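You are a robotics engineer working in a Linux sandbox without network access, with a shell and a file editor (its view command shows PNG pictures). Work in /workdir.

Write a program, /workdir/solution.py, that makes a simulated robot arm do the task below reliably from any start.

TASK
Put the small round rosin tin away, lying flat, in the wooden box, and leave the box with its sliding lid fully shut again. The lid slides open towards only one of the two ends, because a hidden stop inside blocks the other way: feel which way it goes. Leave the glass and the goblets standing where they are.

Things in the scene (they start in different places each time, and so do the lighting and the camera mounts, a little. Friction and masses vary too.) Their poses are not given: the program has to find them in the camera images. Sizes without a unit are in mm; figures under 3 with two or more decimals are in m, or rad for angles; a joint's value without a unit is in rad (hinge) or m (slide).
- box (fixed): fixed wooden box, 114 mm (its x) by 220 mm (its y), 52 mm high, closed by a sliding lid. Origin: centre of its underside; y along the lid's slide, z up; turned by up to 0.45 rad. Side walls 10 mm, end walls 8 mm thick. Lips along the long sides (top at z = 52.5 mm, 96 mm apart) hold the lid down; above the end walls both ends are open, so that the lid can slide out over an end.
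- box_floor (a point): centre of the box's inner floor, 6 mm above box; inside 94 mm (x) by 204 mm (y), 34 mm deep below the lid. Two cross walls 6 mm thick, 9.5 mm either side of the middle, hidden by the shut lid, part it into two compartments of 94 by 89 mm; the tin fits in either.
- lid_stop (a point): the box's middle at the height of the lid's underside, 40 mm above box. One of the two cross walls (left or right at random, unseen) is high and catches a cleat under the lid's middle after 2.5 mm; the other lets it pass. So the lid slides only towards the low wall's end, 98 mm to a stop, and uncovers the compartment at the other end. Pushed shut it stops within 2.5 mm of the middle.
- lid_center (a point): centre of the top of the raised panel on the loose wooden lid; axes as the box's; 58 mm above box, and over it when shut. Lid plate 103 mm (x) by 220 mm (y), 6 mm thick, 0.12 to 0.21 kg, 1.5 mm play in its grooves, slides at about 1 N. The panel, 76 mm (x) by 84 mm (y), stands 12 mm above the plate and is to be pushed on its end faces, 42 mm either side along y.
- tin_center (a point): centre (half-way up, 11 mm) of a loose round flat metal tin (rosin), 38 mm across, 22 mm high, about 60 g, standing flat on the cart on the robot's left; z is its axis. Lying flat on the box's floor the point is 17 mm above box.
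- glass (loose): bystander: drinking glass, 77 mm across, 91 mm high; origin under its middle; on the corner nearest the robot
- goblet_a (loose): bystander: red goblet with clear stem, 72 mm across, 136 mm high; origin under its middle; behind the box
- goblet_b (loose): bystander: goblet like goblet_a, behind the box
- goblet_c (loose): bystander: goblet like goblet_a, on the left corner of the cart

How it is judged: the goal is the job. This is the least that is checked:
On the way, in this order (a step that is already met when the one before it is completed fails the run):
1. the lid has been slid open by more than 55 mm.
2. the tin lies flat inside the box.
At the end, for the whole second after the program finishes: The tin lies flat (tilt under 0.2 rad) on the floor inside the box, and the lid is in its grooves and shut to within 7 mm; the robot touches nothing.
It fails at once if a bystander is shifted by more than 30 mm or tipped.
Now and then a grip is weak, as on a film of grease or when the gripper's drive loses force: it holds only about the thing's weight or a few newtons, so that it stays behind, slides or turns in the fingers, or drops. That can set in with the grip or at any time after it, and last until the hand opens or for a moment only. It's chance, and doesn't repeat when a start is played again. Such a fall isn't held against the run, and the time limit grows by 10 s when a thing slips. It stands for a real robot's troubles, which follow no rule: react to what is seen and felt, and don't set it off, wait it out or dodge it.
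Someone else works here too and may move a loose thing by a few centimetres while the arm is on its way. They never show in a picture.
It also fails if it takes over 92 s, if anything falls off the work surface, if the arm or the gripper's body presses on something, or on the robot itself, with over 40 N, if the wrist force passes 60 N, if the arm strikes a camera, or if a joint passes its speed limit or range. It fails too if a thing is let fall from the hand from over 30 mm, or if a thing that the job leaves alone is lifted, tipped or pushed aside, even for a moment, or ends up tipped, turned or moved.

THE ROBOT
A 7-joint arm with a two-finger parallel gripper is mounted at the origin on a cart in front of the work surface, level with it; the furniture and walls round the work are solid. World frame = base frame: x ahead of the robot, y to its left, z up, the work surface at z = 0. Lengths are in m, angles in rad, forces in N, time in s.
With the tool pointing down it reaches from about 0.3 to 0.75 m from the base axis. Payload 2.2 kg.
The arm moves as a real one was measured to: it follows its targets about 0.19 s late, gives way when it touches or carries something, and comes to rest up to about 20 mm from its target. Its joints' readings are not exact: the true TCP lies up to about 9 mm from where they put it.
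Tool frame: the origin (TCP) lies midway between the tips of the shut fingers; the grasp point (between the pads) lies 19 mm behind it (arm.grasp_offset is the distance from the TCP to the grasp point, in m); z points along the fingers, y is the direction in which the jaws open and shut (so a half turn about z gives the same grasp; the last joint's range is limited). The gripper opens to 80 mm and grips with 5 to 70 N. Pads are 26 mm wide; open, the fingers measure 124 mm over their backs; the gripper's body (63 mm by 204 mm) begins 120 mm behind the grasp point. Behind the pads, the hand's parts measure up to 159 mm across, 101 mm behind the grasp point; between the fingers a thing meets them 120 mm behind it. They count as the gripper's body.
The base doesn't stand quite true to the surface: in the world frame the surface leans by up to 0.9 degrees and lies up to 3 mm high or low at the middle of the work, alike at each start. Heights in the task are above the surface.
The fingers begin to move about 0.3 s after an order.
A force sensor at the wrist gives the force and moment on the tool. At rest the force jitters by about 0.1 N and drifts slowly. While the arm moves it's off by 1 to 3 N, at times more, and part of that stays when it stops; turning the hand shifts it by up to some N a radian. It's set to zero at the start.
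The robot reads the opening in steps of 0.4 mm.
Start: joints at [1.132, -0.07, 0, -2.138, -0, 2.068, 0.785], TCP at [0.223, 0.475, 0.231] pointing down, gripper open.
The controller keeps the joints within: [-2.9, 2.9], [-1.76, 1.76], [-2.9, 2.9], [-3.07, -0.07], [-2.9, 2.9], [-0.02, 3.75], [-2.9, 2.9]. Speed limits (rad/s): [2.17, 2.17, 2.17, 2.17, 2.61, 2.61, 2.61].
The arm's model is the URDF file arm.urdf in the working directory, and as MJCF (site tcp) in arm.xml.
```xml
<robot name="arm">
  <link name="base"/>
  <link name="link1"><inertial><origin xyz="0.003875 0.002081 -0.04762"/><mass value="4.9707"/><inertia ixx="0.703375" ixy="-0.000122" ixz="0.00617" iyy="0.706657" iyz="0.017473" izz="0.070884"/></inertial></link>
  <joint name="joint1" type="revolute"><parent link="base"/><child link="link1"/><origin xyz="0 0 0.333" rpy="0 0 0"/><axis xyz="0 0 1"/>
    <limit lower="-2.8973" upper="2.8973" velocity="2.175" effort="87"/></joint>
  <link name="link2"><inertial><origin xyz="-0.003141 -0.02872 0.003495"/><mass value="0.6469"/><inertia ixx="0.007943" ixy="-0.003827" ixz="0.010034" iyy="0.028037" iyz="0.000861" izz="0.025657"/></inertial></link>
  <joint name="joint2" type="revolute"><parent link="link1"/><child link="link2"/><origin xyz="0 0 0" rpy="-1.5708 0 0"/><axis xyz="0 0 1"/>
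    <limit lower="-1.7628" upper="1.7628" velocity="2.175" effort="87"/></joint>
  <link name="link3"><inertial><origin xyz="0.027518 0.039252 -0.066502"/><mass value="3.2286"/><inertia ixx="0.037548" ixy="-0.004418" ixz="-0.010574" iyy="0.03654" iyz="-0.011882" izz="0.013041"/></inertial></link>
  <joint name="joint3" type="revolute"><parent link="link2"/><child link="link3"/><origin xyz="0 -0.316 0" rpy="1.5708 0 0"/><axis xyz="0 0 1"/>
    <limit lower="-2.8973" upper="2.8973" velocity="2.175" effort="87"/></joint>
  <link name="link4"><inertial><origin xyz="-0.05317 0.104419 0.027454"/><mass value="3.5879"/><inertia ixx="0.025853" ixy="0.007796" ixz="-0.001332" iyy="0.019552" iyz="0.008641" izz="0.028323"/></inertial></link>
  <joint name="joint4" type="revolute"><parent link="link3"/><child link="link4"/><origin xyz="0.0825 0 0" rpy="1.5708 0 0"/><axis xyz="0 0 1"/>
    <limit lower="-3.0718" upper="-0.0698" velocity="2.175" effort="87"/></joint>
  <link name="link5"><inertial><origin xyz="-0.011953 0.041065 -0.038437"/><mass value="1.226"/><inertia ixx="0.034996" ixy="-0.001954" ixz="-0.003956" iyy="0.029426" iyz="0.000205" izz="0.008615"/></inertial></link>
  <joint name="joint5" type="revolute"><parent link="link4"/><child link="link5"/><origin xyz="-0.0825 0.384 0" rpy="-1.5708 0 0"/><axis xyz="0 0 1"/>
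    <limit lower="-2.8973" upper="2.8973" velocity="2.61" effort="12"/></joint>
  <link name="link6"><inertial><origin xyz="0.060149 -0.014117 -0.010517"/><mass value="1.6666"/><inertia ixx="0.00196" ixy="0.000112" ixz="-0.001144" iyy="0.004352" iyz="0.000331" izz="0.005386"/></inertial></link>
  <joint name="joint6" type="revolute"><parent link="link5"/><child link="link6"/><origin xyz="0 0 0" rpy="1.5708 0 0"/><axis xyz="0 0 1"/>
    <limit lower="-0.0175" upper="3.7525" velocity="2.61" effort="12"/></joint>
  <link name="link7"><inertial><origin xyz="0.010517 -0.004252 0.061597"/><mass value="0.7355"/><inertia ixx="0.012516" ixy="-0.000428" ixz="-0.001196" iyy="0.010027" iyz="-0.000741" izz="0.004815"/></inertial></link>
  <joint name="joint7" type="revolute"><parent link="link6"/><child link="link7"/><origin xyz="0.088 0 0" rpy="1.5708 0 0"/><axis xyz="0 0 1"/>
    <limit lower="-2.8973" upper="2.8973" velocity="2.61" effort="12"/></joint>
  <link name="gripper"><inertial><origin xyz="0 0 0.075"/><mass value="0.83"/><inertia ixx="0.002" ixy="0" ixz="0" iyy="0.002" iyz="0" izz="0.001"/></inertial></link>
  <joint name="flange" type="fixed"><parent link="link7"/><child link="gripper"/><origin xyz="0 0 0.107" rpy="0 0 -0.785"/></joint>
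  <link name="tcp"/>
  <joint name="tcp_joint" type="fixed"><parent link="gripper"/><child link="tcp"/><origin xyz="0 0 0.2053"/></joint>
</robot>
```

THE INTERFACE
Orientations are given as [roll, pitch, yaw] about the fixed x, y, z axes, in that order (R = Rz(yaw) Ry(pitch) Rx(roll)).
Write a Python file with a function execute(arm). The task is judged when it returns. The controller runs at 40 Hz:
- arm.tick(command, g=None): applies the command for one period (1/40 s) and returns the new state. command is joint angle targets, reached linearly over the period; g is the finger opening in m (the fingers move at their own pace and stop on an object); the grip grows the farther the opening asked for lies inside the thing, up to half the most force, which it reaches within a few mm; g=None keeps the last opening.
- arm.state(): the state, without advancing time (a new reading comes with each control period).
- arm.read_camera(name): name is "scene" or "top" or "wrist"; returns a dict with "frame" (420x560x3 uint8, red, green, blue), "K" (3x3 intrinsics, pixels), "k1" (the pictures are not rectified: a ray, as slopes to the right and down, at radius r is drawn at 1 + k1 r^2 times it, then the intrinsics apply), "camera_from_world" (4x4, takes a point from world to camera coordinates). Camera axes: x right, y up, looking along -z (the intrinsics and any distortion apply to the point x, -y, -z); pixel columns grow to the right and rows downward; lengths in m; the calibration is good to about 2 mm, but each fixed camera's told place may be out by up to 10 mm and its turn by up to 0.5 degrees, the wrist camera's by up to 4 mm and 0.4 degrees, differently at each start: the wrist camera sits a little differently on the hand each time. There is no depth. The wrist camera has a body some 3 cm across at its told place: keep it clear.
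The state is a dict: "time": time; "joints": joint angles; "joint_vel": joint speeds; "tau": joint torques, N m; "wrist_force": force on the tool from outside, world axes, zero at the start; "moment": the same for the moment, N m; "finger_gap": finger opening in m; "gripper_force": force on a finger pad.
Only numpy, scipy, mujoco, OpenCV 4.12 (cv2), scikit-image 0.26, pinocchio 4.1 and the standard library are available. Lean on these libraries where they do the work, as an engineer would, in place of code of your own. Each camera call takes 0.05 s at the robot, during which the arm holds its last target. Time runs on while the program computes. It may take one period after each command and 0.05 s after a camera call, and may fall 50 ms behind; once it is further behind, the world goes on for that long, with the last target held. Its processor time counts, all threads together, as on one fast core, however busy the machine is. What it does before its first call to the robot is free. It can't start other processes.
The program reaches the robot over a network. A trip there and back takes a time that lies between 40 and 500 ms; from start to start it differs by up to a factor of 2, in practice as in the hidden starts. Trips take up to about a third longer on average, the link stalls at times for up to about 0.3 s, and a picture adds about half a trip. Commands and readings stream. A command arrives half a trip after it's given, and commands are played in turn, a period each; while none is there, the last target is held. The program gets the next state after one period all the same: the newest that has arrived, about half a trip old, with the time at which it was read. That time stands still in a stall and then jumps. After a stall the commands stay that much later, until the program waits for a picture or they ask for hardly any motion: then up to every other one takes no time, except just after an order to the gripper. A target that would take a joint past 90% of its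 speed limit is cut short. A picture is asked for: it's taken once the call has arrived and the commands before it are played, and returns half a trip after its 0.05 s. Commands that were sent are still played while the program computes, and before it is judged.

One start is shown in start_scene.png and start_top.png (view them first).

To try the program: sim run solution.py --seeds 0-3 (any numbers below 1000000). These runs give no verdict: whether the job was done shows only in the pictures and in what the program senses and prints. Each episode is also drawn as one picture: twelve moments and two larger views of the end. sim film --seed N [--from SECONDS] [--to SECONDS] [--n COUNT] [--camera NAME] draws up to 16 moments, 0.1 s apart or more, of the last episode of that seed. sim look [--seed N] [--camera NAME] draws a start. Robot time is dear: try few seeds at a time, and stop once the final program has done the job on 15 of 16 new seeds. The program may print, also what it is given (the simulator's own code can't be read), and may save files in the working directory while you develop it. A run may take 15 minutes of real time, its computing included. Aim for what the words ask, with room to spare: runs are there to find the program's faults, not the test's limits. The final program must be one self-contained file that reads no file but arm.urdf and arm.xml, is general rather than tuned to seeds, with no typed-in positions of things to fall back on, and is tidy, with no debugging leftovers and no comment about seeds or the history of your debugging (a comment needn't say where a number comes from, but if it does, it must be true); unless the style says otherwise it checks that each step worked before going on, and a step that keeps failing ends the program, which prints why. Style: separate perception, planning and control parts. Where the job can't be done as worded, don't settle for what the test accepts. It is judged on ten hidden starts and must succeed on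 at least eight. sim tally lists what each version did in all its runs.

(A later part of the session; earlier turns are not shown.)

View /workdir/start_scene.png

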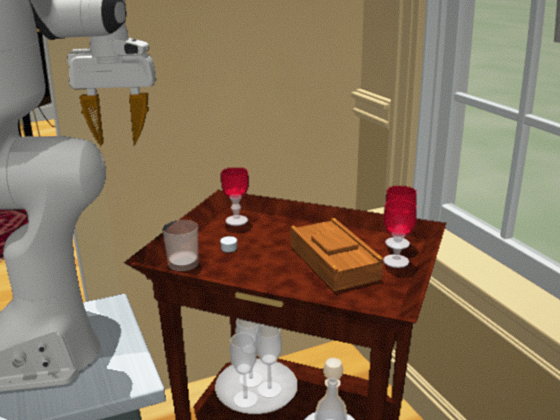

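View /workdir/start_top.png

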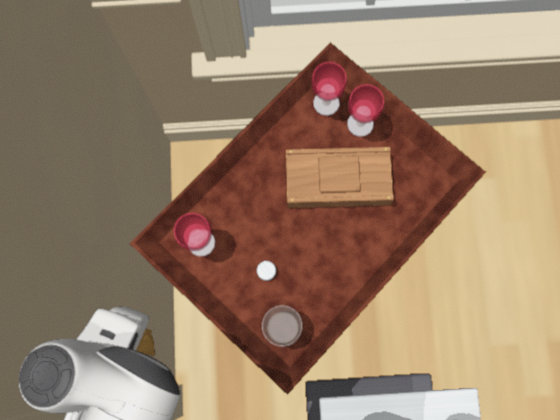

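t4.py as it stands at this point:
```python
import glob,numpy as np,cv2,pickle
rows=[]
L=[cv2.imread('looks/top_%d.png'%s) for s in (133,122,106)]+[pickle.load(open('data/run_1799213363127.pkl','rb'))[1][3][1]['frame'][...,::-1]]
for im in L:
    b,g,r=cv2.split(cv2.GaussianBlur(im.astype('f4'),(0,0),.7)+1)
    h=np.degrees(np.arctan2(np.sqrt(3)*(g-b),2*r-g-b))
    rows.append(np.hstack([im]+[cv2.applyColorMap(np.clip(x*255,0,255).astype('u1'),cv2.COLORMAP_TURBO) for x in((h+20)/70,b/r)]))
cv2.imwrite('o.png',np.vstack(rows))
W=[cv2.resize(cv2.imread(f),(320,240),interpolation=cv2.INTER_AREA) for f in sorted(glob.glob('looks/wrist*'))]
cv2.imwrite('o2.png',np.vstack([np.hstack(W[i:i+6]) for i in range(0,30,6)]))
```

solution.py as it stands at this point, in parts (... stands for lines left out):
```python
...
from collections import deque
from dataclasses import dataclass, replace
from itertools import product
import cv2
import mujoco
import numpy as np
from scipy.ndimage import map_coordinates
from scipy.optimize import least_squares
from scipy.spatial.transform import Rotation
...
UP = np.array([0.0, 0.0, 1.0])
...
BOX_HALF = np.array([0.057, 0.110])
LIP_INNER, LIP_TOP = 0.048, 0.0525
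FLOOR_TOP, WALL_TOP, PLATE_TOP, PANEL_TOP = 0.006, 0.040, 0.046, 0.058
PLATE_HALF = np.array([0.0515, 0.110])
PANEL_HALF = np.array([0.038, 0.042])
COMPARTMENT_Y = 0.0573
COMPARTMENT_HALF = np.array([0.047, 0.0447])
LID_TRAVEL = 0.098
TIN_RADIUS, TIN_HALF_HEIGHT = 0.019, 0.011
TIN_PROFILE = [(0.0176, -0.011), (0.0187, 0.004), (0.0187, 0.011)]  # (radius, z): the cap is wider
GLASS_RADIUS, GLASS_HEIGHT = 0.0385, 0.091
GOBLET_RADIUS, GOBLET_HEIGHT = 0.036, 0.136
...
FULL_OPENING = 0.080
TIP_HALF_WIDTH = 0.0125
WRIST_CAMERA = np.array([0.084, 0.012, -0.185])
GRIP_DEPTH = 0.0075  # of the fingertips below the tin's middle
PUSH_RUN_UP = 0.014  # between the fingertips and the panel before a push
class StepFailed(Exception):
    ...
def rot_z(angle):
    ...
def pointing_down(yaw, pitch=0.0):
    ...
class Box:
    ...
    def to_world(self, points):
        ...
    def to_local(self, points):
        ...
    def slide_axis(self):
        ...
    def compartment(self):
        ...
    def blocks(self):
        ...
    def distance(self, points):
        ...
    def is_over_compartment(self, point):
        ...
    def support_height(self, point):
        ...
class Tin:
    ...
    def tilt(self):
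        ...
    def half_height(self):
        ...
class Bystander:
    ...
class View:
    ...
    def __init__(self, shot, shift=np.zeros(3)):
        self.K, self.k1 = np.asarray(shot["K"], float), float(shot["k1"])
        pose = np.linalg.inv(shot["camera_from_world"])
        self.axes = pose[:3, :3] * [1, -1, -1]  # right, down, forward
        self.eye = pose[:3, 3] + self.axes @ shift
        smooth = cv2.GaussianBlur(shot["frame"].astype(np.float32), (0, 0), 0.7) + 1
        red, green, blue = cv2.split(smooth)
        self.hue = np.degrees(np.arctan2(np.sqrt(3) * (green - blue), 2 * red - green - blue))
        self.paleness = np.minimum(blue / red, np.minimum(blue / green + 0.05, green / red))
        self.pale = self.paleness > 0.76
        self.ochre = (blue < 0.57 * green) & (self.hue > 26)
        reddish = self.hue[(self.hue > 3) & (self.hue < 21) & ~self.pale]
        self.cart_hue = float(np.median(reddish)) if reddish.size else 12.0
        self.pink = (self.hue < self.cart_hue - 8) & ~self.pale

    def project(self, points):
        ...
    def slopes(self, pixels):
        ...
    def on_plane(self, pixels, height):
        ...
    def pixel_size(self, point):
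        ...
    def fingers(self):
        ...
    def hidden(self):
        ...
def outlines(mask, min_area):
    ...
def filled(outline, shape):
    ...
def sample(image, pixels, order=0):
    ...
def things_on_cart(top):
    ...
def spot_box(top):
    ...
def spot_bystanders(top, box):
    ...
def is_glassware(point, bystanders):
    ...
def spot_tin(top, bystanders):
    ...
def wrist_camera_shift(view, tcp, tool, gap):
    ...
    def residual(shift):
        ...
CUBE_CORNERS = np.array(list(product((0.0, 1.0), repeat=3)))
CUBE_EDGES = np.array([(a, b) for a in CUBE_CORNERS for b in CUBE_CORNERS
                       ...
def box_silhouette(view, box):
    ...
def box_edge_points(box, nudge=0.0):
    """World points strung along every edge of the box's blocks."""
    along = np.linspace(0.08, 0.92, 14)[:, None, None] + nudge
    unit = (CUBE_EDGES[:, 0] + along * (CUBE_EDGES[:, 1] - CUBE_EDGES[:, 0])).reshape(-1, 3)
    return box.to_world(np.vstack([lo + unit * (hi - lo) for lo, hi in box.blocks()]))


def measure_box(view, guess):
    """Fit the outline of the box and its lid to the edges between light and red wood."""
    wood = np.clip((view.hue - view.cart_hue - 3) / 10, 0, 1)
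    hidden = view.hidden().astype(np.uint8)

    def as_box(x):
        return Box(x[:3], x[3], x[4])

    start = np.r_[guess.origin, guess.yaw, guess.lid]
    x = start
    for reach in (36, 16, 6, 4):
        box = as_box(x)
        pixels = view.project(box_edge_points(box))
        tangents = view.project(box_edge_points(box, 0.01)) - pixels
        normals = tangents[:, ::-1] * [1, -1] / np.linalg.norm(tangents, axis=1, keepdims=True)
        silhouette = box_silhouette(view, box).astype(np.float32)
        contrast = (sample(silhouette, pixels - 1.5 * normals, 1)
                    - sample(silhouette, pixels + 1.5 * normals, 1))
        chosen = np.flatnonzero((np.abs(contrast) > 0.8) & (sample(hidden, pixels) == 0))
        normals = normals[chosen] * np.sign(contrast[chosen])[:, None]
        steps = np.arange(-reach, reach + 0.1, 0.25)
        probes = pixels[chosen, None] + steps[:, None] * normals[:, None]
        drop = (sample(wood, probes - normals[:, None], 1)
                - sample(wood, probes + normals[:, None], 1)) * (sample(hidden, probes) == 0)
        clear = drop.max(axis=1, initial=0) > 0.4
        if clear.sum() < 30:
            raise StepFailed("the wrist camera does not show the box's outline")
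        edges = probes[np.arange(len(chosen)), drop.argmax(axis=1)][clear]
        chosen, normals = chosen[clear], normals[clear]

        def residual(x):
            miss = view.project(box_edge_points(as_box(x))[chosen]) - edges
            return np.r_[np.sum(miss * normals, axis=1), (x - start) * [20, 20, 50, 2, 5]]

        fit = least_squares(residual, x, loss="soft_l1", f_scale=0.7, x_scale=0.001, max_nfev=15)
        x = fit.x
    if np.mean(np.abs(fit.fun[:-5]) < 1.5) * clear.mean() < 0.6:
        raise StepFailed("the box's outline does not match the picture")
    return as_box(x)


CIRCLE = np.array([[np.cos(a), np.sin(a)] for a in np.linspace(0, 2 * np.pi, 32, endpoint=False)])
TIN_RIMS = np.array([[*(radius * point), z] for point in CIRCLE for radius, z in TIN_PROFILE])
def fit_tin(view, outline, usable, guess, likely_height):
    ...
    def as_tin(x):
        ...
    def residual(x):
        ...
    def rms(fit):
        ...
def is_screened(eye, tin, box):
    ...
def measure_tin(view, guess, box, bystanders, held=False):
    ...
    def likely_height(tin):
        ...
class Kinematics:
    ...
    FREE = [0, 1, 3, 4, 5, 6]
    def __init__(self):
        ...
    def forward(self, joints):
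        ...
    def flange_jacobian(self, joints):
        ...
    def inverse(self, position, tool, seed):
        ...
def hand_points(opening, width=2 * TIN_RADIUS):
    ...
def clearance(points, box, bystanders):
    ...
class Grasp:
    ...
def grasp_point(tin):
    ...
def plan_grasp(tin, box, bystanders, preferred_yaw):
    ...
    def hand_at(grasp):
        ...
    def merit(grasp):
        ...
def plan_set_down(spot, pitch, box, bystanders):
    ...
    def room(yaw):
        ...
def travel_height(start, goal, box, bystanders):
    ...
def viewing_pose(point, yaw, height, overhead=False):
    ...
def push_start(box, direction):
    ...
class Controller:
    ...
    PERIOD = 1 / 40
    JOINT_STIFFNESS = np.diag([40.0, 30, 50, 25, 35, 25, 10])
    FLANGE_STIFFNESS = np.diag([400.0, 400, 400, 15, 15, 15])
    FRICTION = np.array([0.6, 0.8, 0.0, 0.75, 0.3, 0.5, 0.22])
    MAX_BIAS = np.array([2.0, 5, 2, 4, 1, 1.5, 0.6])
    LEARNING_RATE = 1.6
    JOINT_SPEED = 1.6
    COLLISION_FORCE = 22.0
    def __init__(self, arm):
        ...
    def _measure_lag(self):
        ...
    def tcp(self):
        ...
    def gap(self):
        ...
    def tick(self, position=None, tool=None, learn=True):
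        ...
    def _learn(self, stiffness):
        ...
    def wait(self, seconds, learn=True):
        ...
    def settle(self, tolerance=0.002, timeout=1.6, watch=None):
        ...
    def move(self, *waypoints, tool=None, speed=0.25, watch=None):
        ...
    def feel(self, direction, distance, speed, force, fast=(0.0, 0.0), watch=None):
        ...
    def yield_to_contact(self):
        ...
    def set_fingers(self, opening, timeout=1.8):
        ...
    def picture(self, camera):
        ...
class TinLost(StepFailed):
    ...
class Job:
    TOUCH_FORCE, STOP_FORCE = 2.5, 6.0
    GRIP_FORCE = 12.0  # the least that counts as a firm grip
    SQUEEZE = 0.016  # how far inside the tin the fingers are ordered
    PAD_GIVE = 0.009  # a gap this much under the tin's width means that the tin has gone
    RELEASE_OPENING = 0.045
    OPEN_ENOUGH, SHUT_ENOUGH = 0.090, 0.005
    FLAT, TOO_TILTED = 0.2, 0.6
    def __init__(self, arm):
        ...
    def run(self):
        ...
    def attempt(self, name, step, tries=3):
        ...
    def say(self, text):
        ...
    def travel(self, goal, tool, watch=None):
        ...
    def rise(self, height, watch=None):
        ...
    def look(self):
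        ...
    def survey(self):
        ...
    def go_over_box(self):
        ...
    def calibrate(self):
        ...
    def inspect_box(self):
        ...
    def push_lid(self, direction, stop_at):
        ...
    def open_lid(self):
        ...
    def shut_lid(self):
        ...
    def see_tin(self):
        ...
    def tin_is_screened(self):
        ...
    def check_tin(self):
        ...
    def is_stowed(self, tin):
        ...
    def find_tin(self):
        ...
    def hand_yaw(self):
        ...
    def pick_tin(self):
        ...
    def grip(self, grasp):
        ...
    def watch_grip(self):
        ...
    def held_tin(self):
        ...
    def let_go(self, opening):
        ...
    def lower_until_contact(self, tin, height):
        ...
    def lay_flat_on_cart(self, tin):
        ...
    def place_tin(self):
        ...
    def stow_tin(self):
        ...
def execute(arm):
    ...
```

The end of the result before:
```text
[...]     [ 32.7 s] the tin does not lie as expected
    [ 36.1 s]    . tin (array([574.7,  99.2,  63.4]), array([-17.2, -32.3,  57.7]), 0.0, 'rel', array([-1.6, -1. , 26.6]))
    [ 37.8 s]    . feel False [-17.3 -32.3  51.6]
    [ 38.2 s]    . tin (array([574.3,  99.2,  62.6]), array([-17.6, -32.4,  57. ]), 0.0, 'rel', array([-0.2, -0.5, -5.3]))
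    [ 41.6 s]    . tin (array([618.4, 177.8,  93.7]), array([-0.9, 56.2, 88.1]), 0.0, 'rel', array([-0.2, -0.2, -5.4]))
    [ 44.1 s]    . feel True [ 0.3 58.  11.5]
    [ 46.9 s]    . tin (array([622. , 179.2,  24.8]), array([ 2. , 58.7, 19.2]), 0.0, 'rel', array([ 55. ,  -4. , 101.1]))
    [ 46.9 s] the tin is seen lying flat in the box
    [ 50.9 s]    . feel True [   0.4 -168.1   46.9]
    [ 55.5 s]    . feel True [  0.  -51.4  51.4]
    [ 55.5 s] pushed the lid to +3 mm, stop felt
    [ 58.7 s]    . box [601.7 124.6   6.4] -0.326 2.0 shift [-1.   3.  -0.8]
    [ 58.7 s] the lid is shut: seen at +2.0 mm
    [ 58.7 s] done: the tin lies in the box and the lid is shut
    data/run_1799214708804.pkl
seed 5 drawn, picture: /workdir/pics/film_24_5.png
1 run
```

```bash
cd /workdir; cat > ed7.py <<'E'
exec(open('ed.py').read().split("rep('''")[0])
rep('''def measure_box(view, guess):
    """Fit the outline of the box and its lid to the edges between light and red wood."""
    wood = np.clip((view.hue - view.cart_hue - 3) / 10, 0, 1)
''','''def fit_box(view, guess):
    """Fit the outline of the box and its lid to the edges between light and red wood."""
    wood = view.light_wood
''')
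rep('''        self.pink =''','''        self.light_wood = np.clip((self.hue - self.cart_hue - 3) / 10, 0, 1)
        self.pink =''')
rep('''    if np.mean(np.abs(fit.fun[:-5]) < 1.5) * clear.mean() < 0.6:
        raise StepFailed("the box's outline does not match the picture")
    return as_box(x)
''','''    if np.mean(np.abs(fit.fun[:-5]) < 1.5) * clear.mean() < 0.4:
        raise StepFailed("the box's outline does not match the picture")
    return as_box(x)


def lid_overhang(view, box):
    """How far light wood runs on beyond an end of the box, signed like `Box.lid`."""
    beyond = np.arange(0.004, LID_TRAVEL + 0.014, 0.002)
    runs = []
    for side in (-1, 1):
        points = [[[x, side * (BOX_HALF[1] + y), PLATE_TOP] for x in np.linspace(-0.04, 0.04, 9)]
                  for y in beyond]
        covered = (sample(view.light_wood, view.project(box.to_world(points))) > 0.5).mean(axis=1) > 0.8
        runs.append(side * beyond[np.logical_and.accumulate(covered)].max(initial=0.0))
    return max(runs, key=abs)


def measure_box(view, guess):
    """The box's pose and the lid's place, also when the lid is far from where it was thought to be."""
    box = fit_box(view, guess)
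    overhang = lid_overhang(view, box)
    if abs(overhang) > LID_TRAVEL + 0.01:  # the lid's end is lost against the room's wooden floor
        overhang = box.lid if box.lid * np.sign(overhang) > 0.05 else np.sign(overhang) * LID_TRAVEL
    if abs(overhang - box.lid) > 0.008:
        box = fit_box(view, replace(box, lid=overhang))
    return box
''')
open('solution.py','w').write(s)
E
python3 ed7.py; python3 - <<'E'
import pickle,glob,numpy as np
from solution import *
for f in ['data/run_1799214708804.pkl','data/run_1799213865662.pkl','data/run_1799213363127.pkl']:
    log,pics=pickle.load(open(f,'rb'))
    for i in (2,-1):
        n,p,s,sh,b,t=pics[i];v=View(p,sh);b=Box(**b);out=[]
        for l in (b.lid,0,.05,-.05,.098,-.098):
            try: out.append(round(measure_box(v,replace(b,lid=l)).lid*1e3,1))
            except StepFailed as e: out.append('X')
        print(round(b.lid,3),lid_overhang(v,b),[str(o) for o in out])
E
sed -n '/^# Control/,$p' solution.py; awk 'length>110' solution.py
```

```text
-0.098 -0.098 ['-99.4', '-99.3', '-99.4', '-99.3', '-99.3', '-99.4']
0.003 -0.0 ['2.0', '2.0', '2.0', '2.0', '2.0', '2.0']
0.098 0.096 ['96.6', '96.8', '96.9', '96.8', '96.6', '96.8']
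-0.003 -0.0 ['-2.3', '-2.3', '-2.3', '-2.3', '-2.3', '-2.3']
0.097 0.096 ['97.2', '97.2', '97.1', '97.2', '97.2', '97.2']
-0.0 -0.0 ['-2.4', '-2.4', '-2.4', '-2.4', '-2.5', '-2.4']
# Control
# ======================================================================================

class Controller:
    """Cartesian moves for an arm that acts like a spring with dry friction in its joints.

    The joint targets are offset by the stretch that the spring needs to overcome friction
    and to carry a slowly learnt bias load.
    """

    PERIOD = 1 / 40
    JOINT_STIFFNESS = np.diag([40.0, 30, 50, 25, 35, 25, 10])
    FLANGE_STIFFNESS = np.diag([400.0, 400, 400, 15, 15, 15])
    FRICTION = np.array([0.6, 0.8, 0.0, 0.75, 0.3, 0.5, 0.22])
    MAX_BIAS = np.array([2.0, 5, 2, 4, 1, 1.5, 0.6])
    LEARNING_RATE = 1.6
    JOINT_SPEED = 1.6
    COLLISION_FORCE = 22.0

    def __init__(self, arm):
        self.arm, self.kinematics = arm, Kinematics()
        self.state = arm.state()
        self.joints = np.array(self.state["joints"], float)
        self.position, self.tool = self.kinematics.forward(self.joints)
        self.lag = self._measure_lag()
        self.recent = deque([self.joints], maxlen=self.lag + 8)
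        self.forces = deque([np.zeros(3)], maxlen=6)
        self.bias, self.heading = np.zeros(7), np.zeros(7)
        self.opening = FULL_OPENING

    def _measure_lag(self):
        """Periods from a command until its effect is read: the arm's lag and the network's trip."""
        before = self.state["time"]
        self.picture("wrist")
        trip = np.clip(self.state["time"] - before - 0.05, 0.04, 0.5)
        return round((0.28 + trip) / self.PERIOD)

    @property
    def tcp(self):
        return self.kinematics.forward(self.state["joints"])[0]

    @property
    def gap(self):
        return self.state["finger_gap"]

    def tick(self, position=None, tool=None, learn=True):
        """Advance one period towards a pose (the last one by default)."""
        if position is not None:
            self.position, self.tool = position, self.tool if tool is None else tool
        joints = self.kinematics.inverse(self.position, self.tool, self.joints)
        self.heading = np.clip(self.heading + (joints - self.joints) / 0.001, -1, 1)
        self.joints = joints
        self.recent.append(joints)
        jac = self.kinematics.flange_jacobian(joints)
        stiffness = self.JOINT_STIFFNESS + jac.T @ self.FLANGE_STIFFNESS @ jac
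        if learn:
            self._learn(stiffness)
        stretch = np.linalg.solve(stiffness, self.bias + self.FRICTION * self.heading)
        self.state = self.arm.tick(joints + stretch, self.opening)
        self.forces.append(np.array(self.state["wrist_force"], float))

    def _learn(self, stiffness):
        """Integrate the distance from the recent path, which the arm's lag does not affect."""
        errors = np.array(self.recent) - self.state["joints"]
        error = errors[np.argmin(np.sum(errors @ stiffness * errors, axis=1))]
        calm = 1 / (1 + (np.abs(self.state["joint_vel"]).max() / 0.25) ** 4)
        self.bias += calm * self.LEARNING_RATE * self.PERIOD * stiffness @ error
        self.bias = np.clip(self.bias, -self.MAX_BIAS, self.MAX_BIAS)

    def wait(self, seconds, learn=True):
        for _ in range(round(seconds / self.PERIOD)):
            self.tick(learn=learn)

    def settle(self, tolerance=0.002, timeout=1.6, watch=None):
        """Wait until the arm is at rest near its target."""
        for count in range(round(timeout / self.PERIOD)):
            self.tick()
            if watch:
                watch()
            if (count >= self.lag - 3 and np.abs(self.state["joint_vel"]).max() < 0.025
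                    and np.linalg.norm(self.tcp - self.position) < tolerance):
                return

    def move(self, *waypoints, tool=None, speed=0.25, watch=None):
        """Go through the waypoints in smooth legs that overlap a little, turning on the way."""
        start, start_tool = self.position, self.tool
        turn = Rotation.from_matrix((start_tool if tool is None else tool) @ start_tool.T).as_rotvec()
        legs = np.diff([start, *waypoints], axis=0)
        lengths = np.linalg.norm(legs, axis=1)
        spans = np.maximum(lengths / speed, 0.2 + 2.2 * np.sqrt(lengths))
        turning = int(np.argmax(np.linalg.norm(legs[:, :2], axis=1)))
        spans[turning] = max(spans[turning], 0.3 + np.linalg.norm(turn) / 1.0)
        overlaps = 0.35 * np.minimum(spans[:-1], spans[1:])
        starts = np.r_[0.0, np.cumsum(spans[:-1] - overlaps)]
        clock, rate = 0.0, 1.0
        while clock < starts[-1] + spans[-1]:
            clock += rate * self.PERIOD
            u = np.clip((clock - starts) / spans, 0, 1)
            share = u ** 3 * (10 - 15 * u + 6 * u ** 2)
            self.tick(start + share @ legs,
                      Rotation.from_rotvec(share[turning] * turn).as_matrix() @ start_tool)
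            fastest = np.abs(self.recent[-1] - self.recent[-2]).max() / self.PERIOD
            rate = min(1.0, rate * min(1.1, self.JOINT_SPEED / (fastest + 1e-9)))
            if np.linalg.norm(np.mean(self.forces, axis=0)) > self.COLLISION_FORCE:
                self.yield_to_contact()
                raise StepFailed("the hand ran into something")
            if watch:
                watch()

    def feel(self, direction, distance, speed, force, fast=(0.0, 0.0), watch=None):
        """Move along a direction until something resists with `force`.

        Returns the TCP at the contact, or None if the whole distance was free. Between the two
        distances in `fast` the way is expected to be free, and the speed is doubled.
        """
        start, rest = self.position, np.mean(self.forces, axis=0)
        done, pace, idle = 0.0, 0.0, 0
        while idle < self.lag + 3:
            wanted = speed * (2 if fast[0] < done < fast[1] else 1)
            pace += np.clip(wanted - pace, -0.2 * self.PERIOD, 0.2 * self.PERIOD)
            done = min(distance, done + pace * self.PERIOD)
            idle += done == distance
            load = np.array(self.forces)[-3:] - rest
            if (-load @ direction).min() > force or np.linalg.norm(load, axis=1).min() > 15:
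                contact = self.tcp
                self.position = start + direction * ((contact - start) @ direction)
                self.wait(0.25, learn=False)
                return contact
            self.tick(start + done * direction, learn=np.linalg.norm(load[-1]) < 2.0)
            if watch:
                watch()
        return None

    def yield_to_contact(self):
        """Make the place where the arm is its target."""
        self.position = self.tcp
        self.wait(0.25, learn=False)

    def set_fingers(self, opening, timeout=1.8):
        """Order an opening and wait until the fingers get there or stop on something."""
        self.opening = opening
        gaps = deque(maxlen=5)
        for count in range(round(timeout / self.PERIOD)):
            self.tick(learn=False)
            gaps.append(self.gap)
            gripping = self.state["gripper_force"] > 3 and opening < self.gap and np.ptp(gaps) < 5e-4
            if abs(self.gap - opening) < 0.0015 or (gripping and count > self.lag):
                return

    def picture(self, camera):
        shot = self.arm.read_camera(camera)
        self.state = self.arm.state()
        return shot


# ======================================================================================
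# The job
# ======================================================================================

class TinLost(StepFailed):
    """The tin is no longer between the fingers."""


class Job:
    TOUCH_FORCE, STOP_FORCE = 2.5, 6.0
    GRIP_FORCE = 12.0  # the least that counts as a firm grip
    SQUEEZE = 0.016  # how far inside the tin the fingers are ordered
    PAD_GIVE = 0.009  # a gap this much under the tin's width means that the tin has gone
    RELEASE_OPENING = 0.045
    OPEN_ENOUGH, SHUT_ENOUGH = 0.090, 0.005
    FLAT, TOO_TILTED = 0.2, 0.6

    def __init__(self, arm):
        self.robot = Controller(arm)
        self.home = self.robot.position, self.robot.tool
        self.camera_shift = np.zeros(3)
        self.box, self.bystanders = None, []
        self.tin = None  # latest idea of where the tin is
        self.held_width = None  # of the tin between the pads, while it is gripped
        self.axis_in_hand = None  # the tin's axis in the tool frame when it was gripped
        self.free_spot = None  # where the tin stood on the cart

    def run(self):
        self.attempt("find the things", self.survey)
        self.attempt("measure the box", self.calibrate)
        self.attempt("open the lid", self.open_lid)
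        self.attempt("put the tin in", self.stow_tin)
        self.attempt("shut the lid", self.shut_lid)
        self.say("done: the tin lies in the box and the lid is shut")

    def attempt(self, name, step, tries=3):
        for _ in range(tries):
            try:
                return step()
            except StepFailed as failure:
                reason = str(failure)
                self.say(f"{name}: {reason}")
        raise StepFailed(f"could not {name} in {tries} tries: {reason}")

    def say(self, text):
        print(f"[{self.robot.state['time']:5.1f} s] {text}")

    # ---- moving and looking ----------------------------------------------------------

    def travel(self, goal, tool, watch=None):
        """Up, across and down to a pose, passing over the box and any glassware on the way."""
        start = self.robot.position
        height = travel_height(start, goal, self.box, self.bystanders)
        way = [goal]
        turn = Rotation.from_matrix(tool @ self.robot.tool.T).magnitude()
        if np.linalg.norm((goal - start)[:2]) > 0.015 or turn > 0.15:
            way = [np.r_[p[:2], height] for p in (start, goal) if p[2] < height - 0.002] + way
        self.robot.move(*way, tool=tool, watch=watch)

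    def rise(self, height, watch=None):
        """Straight up to `height` over the cart, unless the hand is higher already."""
        position = self.robot.position
        if position[2] < self.box.origin[2] + height:
            self.robot.move(np.r_[position[:2], self.box.origin[2] + height], watch=watch)

    def look(self):
        return View(self.robot.picture("wrist"), self.camera_shift)

    def survey(self):
        top = View(self.robot.picture("top"))
        self.box = spot_box(top)
        self.bystanders = spot_bystanders(top, self.box)
        self.free_spot = spot_tin(top, self.bystanders)
        if self.free_spot is None:
            raise StepFailed("the top camera does not show the tin")
        self.tin = Tin(self.free_spot, UP)

    def go_over_box(self):
        middle = self.box.to_world([0.0, self.box.lid / 2, 0.0])
        self.travel(*viewing_pose(middle, self.box.yaw, 0.175))
        self.robot.settle(tolerance=0.02)

    def calibrate(self):
        """Correct the wrist camera's place, then measure the box relative to the hand."""
        self.go_over_box()
        shot = self.robot.picture("wrist")
        pose = self.robot.kinematics.forward(self.robot.state["joints"])
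        shift = wrist_camera_shift(View(shot), *pose, self.robot.gap)
        if shift is None:
            self.say("the fingertips are unclear, so the wrist camera's told place is used")
        else:
            self.camera_shift = shift
        self.box = measure_box(View(shot, self.camera_shift), self.box)

    def inspect_box(self):
        self.go_over_box()
        self.box = measure_box(self.look(), self.box)

    # ---- the lid ---------------------------------------------------------------------

    def push_lid(self, direction, stop_at):
        """Push the panel along the box's +-y until the lid stops, and note how far it went."""
        robot, box = self.robot, self.box
        robot.opening = 0.0
        start = push_start(box, direction)
        self.travel(start + 0.020 * UP, pointing_down(box.yaw + np.pi / 2))
        robot.settle(tolerance=0.004)
        robot.set_fingers(0.0)
        plate = robot.feel(-UP, 0.034, 0.025, self.TOUCH_FORCE)
        if plate is None or abs(plate[2] - start[2]) > 0.008:
            self.rise(PANEL_TOP + 0.025)
            raise StepFailed("the fingertips did not find the lid's plate")
        robot.move(np.r_[start[:2], plate[2] + 0.005])
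        robot.settle(timeout=0.8)

        way = direction * box.slide_axis
        stroke = PUSH_RUN_UP + direction * (stop_at - box.lid)
        stop = robot.feel(way, stroke + 0.035, 0.032, self.STOP_FORCE,
                          fast=(PUSH_RUN_UP + 0.02, stroke - 0.01))
        pushed = (robot.tcp if stop is None else stop) @ way - start @ way - PUSH_RUN_UP
        lid = np.clip(box.lid + direction * max(pushed, 0.0), -LID_TRAVEL, LID_TRAVEL)
        self.box = replace(box, lid=lid)
        self.say(f"pushed the lid to {1000 * lid:+.0f} mm, {'no stop' if stop is None else 'stop'} felt")
        back = robot.position - 0.008 * way
        robot.move(back, np.r_[back[:2], box.origin[2] + PANEL_TOP + 0.025])

    def open_lid(self):
        """Try the end that uncovers the compartment nearer the tin; if it is blocked, the other."""
        if abs(self.box.lid) > 0.015:
            directions = [np.sign(self.box.lid)]
        else:
            away = -np.copysign(1.0, self.box.to_local(self.tin.centre)[1])
            directions = [away, -away]
        for direction in directions:
            self.push_lid(direction, direction * LID_TRAVEL)
            if abs(self.box.lid) > 0.015:
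                break
            self.box = replace(self.box, lid=0.0)
        self.robot.opening = FULL_OPENING
        self.inspect_box()
        if abs(self.box.lid) < self.OPEN_ENOUGH:
            raise StepFailed(f"the lid is open by only {1000 * abs(self.box.lid):.0f} mm")
        self.say(f"the lid is open: seen at {1000 * self.box.lid:+.1f} mm")

    def shut_lid(self):
        if abs(self.box.lid) > self.SHUT_ENOUGH:
            self.push_lid(-np.sign(self.box.lid), 0.0)
        self.inspect_box()
        if abs(self.box.lid) > self.SHUT_ENOUGH:
            raise StepFailed(f"the lid is still {1000 * abs(self.box.lid):.0f} mm open")
        self.say(f"the lid is shut: seen at {1000 * self.box.lid:+.1f} mm")

    # ---- the tin ---------------------------------------------------------------------

    def see_tin(self):
        """Update the tin's pose from a wrist picture. False if the picture does not show it."""
        tin = measure_tin(self.look(), self.tin.centre, self.box, self.bystanders)
        self.tin = tin or self.tin
        return tin is not None

    def tin_is_screened(self):
        return is_screened(self.robot.tcp + self.robot.tool @ WRIST_CAMERA, self.tin, self.box)

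    def check_tin(self):
        """Look at the tin again from close by, unless the box is in the way."""
        if not self.tin_is_screened():
            self.see_tin()

    def is_stowed(self, tin):
        above_floor = self.box.to_local(tin.centre)[2] - FLOOR_TOP - TIN_HALF_HEIGHT
        return self.box.is_over_compartment(tin.centre) and tin.tilt < self.FLAT and above_floor < 0.012

    def find_tin(self):
        """Look where the tin should be; failing that, get out of the top camera's way and ask it."""
        self.robot.opening = FULL_OPENING
        for ask_top in (False, True):
            if ask_top:
                self.travel(*self.home)
                self.robot.settle(tolerance=0.02)
                spot = spot_tin(View(self.robot.picture("top")), self.bystanders)
                self.tin = Tin(self.box.to_world(self.box.compartment) if spot is None else spot, UP)
            centre = self.tin.centre
            if self.box.is_over_compartment(centre):
                centre, yaw = self.box.to_world(self.box.compartment), self.box.yaw
            else:
                yaw = plan_grasp(replace(self.tin, axis=UP), self.box, self.bystanders, self.box.yaw).yaw
            self.travel(*viewing_pose(centre, yaw, 0.115))
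            self.robot.settle(tolerance=0.02)
            if self.see_tin():
                if self.tin_is_screened():
                    self.travel(*viewing_pose(self.tin.centre, yaw, 0.115, overhead=True))
                    self.robot.settle(tolerance=0.02)
                    self.see_tin()
                return self.tin
        raise StepFailed("the tin is not to be seen")

    def hand_yaw(self):
        return np.arctan2(self.robot.tool[1, 0], self.robot.tool[0, 0])

    def pick_tin(self):
        """Close in on the tin, looking again at each stage in case it has been moved, and grip it."""
        robot = self.robot
        for _ in range(4):
            grasp = plan_grasp(self.tin, self.box, self.bystanders, self.hand_yaw())
            robot.opening = grasp.opening
            self.travel(grasp.tcp + grasp.hover * UP, pointing_down(grasp.yaw))
            robot.settle(tolerance=0.003)
            self.check_tin()
            better = plan_grasp(self.tin, self.box, self.bystanders, grasp.yaw)
            if np.linalg.norm((better.tcp - grasp.tcp)[:2]) > 0.008 or abs(better.yaw - grasp.yaw) > 0.3:
                self.say("the tin does not lie as expected")
                continue
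            tcp = grasp_point(self.tin)
            robot.move(np.r_[tcp[:2], robot.position[2]])
            contact = robot.feel(-UP, robot.position[2] - tcp[2], 0.035, self.TOUCH_FORCE + 1)
            if contact is None:
                robot.settle(timeout=0.5)
            self.check_tin()
            off = (self.tin.centre - robot.tcp) @ robot.tool
            centred = abs(off[0]) < 0.005 and abs(off[1]) < (grasp.opening - grasp.width) / 2
            if centred and (contact is None or contact[2] < tcp[2] + 0.005):
                break
            self.say("the fingers are not round the tin")
            robot.move(robot.position + grasp.hover * UP)
        else:
            raise StepFailed("the fingers did not get round the tin")
        self.grip(grasp)

    def grip(self, grasp):
        """Close on the tin, and take hold afresh if the grip feels weak."""
        robot = self.robot
        for _ in range(3):
            robot.set_fingers(grasp.width - self.SQUEEZE)
            robot.wait(0.1, learn=False)
            force = robot.state["gripper_force"]
            if not -self.PAD_GIVE < robot.gap - grasp.width < 0.003:
                break
            if force > self.GRIP_FORCE:
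                self.held_width, self.axis_in_hand = grasp.width, self.tin.axis @ robot.tool
                return
            self.say(f"the grip is weak ({force:.0f} N)")
            robot.set_fingers(grasp.width + 0.010)
        reason = f"no firm grip on the tin (gap {1000 * robot.gap:.0f} mm, {force:.0f} N)"
        self.let_go(grasp.opening)
        raise StepFailed(reason)

    def watch_grip(self):
        if self.robot.gap < self.held_width - self.PAD_GIVE:
            self.held_width = None
            raise TinLost("the tin slipped out of the fingers")

    def held_tin(self):
        """The tin as the wrist camera sees it between the fingers."""
        self.robot.settle(watch=self.watch_grip)
        expected = self.robot.tcp + GRIP_DEPTH * UP
        tin = measure_tin(self.look(), expected, self.box, self.bystanders, held=True)
        self.watch_grip()
        if tin is None or np.linalg.norm(tin.centre - expected) > 0.02:
            return Tin(expected, self.robot.tool @ self.axis_in_hand)
        return tin

    def let_go(self, opening):
        """Open the fingers and draw them straight up."""
        self.held_width = None
        self.robot.set_fingers(opening)
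        self.rise(self.robot.position[2] - self.box.origin[2] + 0.05)

    def lower_until_contact(self, tin, height):
        """Lower the held tin on to a surface at `height`."""
        robot = self.robot
        drop = tin.centre[2] - tin.half_height - height
        expected = robot.tcp[2] - drop
        contact = robot.feel(-UP, drop + 0.02, 0.025, self.TOUCH_FORCE + 0.5,
                             fast=(0.0, drop - 0.02), watch=self.watch_grip)
        return contact is not None and contact[2] < expected + 0.008

    def lay_flat_on_cart(self, tin):
        """Set the held tin down, with the hand pitched so that a tilted tin falls on its face."""
        robot, cart = self.robot, self.box.origin[2]
        axis = tin.axis if tin.axis[2] > -0.25 else -tin.axis  # cap up, if that is within reach
        lean = np.arctan2(axis @ rot_z(self.hand_yaw())[:, 0], axis[2])
        by_faces = self.held_width < 2 * TIN_RADIUS  # then it can only be stood on its edge again
        pitch = 0.0 if by_faces else -np.clip(lean, -0.85, 0.85)
        self.tin = Tin(np.r_[self.free_spot[:2], cart + TIN_HALF_HEIGHT], UP)
        yaw = plan_set_down(self.tin.centre, pitch, self.box, self.bystanders)
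        self.travel(self.tin.centre + 0.08 * UP, pointing_down(yaw), self.watch_grip)
        robot.move(self.tin.centre + 0.035 * UP, tool=pointing_down(yaw, pitch), watch=self.watch_grip)
        robot.settle(tolerance=0.004, watch=self.watch_grip)
        robot.feel(-UP, 0.06, 0.025, self.TOUCH_FORCE + 0.5, watch=self.watch_grip)
        self.let_go(0.06)
        robot.move(robot.position + 0.02 * UP, tool=pointing_down(yaw))

    def place_tin(self):
        """Carry the held tin over the side wall and stand it in the middle of the compartment."""
        robot, box = self.robot, self.box
        target = box.to_world(box.compartment)
        above = target + (PANEL_TOP + 0.016) * UP
        height = max(above[2], travel_height(robot.position, above, box, self.bystanders))
        tin = Tin(robot.tcp, robot.tool @ self.axis_in_hand)
        if tin.tilt < self.TOO_TILTED:
            robot.move(np.r_[robot.position[:2], height], np.r_[above[:2], height],
                       tool=pointing_down(box.yaw), speed=0.14, watch=self.watch_grip)
            tin = self.held_tin()
        if tin.tilt >= self.TOO_TILTED:
            self.lay_flat_on_cart(tin)
            self.say(f"the tin was tilted by {tin.tilt:.1f} rad, so it was set down on the cart")
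            return
        self.tin = Tin(target + TIN_HALF_HEIGHT * UP, UP)
        if not self.lower_until_contact(tin, target[2]):
            self.rise(PANEL_TOP + 0.025, self.watch_grip)
            self.lay_flat_on_cart(tin)
            self.inspect_box()
            if abs(self.box.lid) < self.OPEN_ENOUGH:
                self.open_lid()
            raise StepFailed("the tin did not get down to the box's floor")
        self.let_go(self.RELEASE_OPENING)

    def stow_tin(self):
        """Fetch the tin and place it, again if it slips, until it is seen lying in the box."""
        for _ in range(6):
            if self.held_width is None:
                if self.is_stowed(self.find_tin()):
                    self.say("the tin is seen lying flat in the box")
                    return
                self.pick_tin()
            try:
                self.place_tin()
            except TinLost as loss:
                self.say(str(loss))
                below = self.robot.tcp
                self.tin = Tin(np.r_[below[:2], self.box.support_height(below) + TIN_HALF_HEIGHT], UP)
                self.robot.yield_to_contact()
                self.rise(PANEL_TOP + 0.025)
        raise StepFailed("the tin does not stay flat in the box")


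def execute(arm):
    job = Job(arm)
    try:
        job.run()
    except StepFailed as failure:
        job.say(f"giving up: {failure}")
    job.robot.wait(0.3)
```

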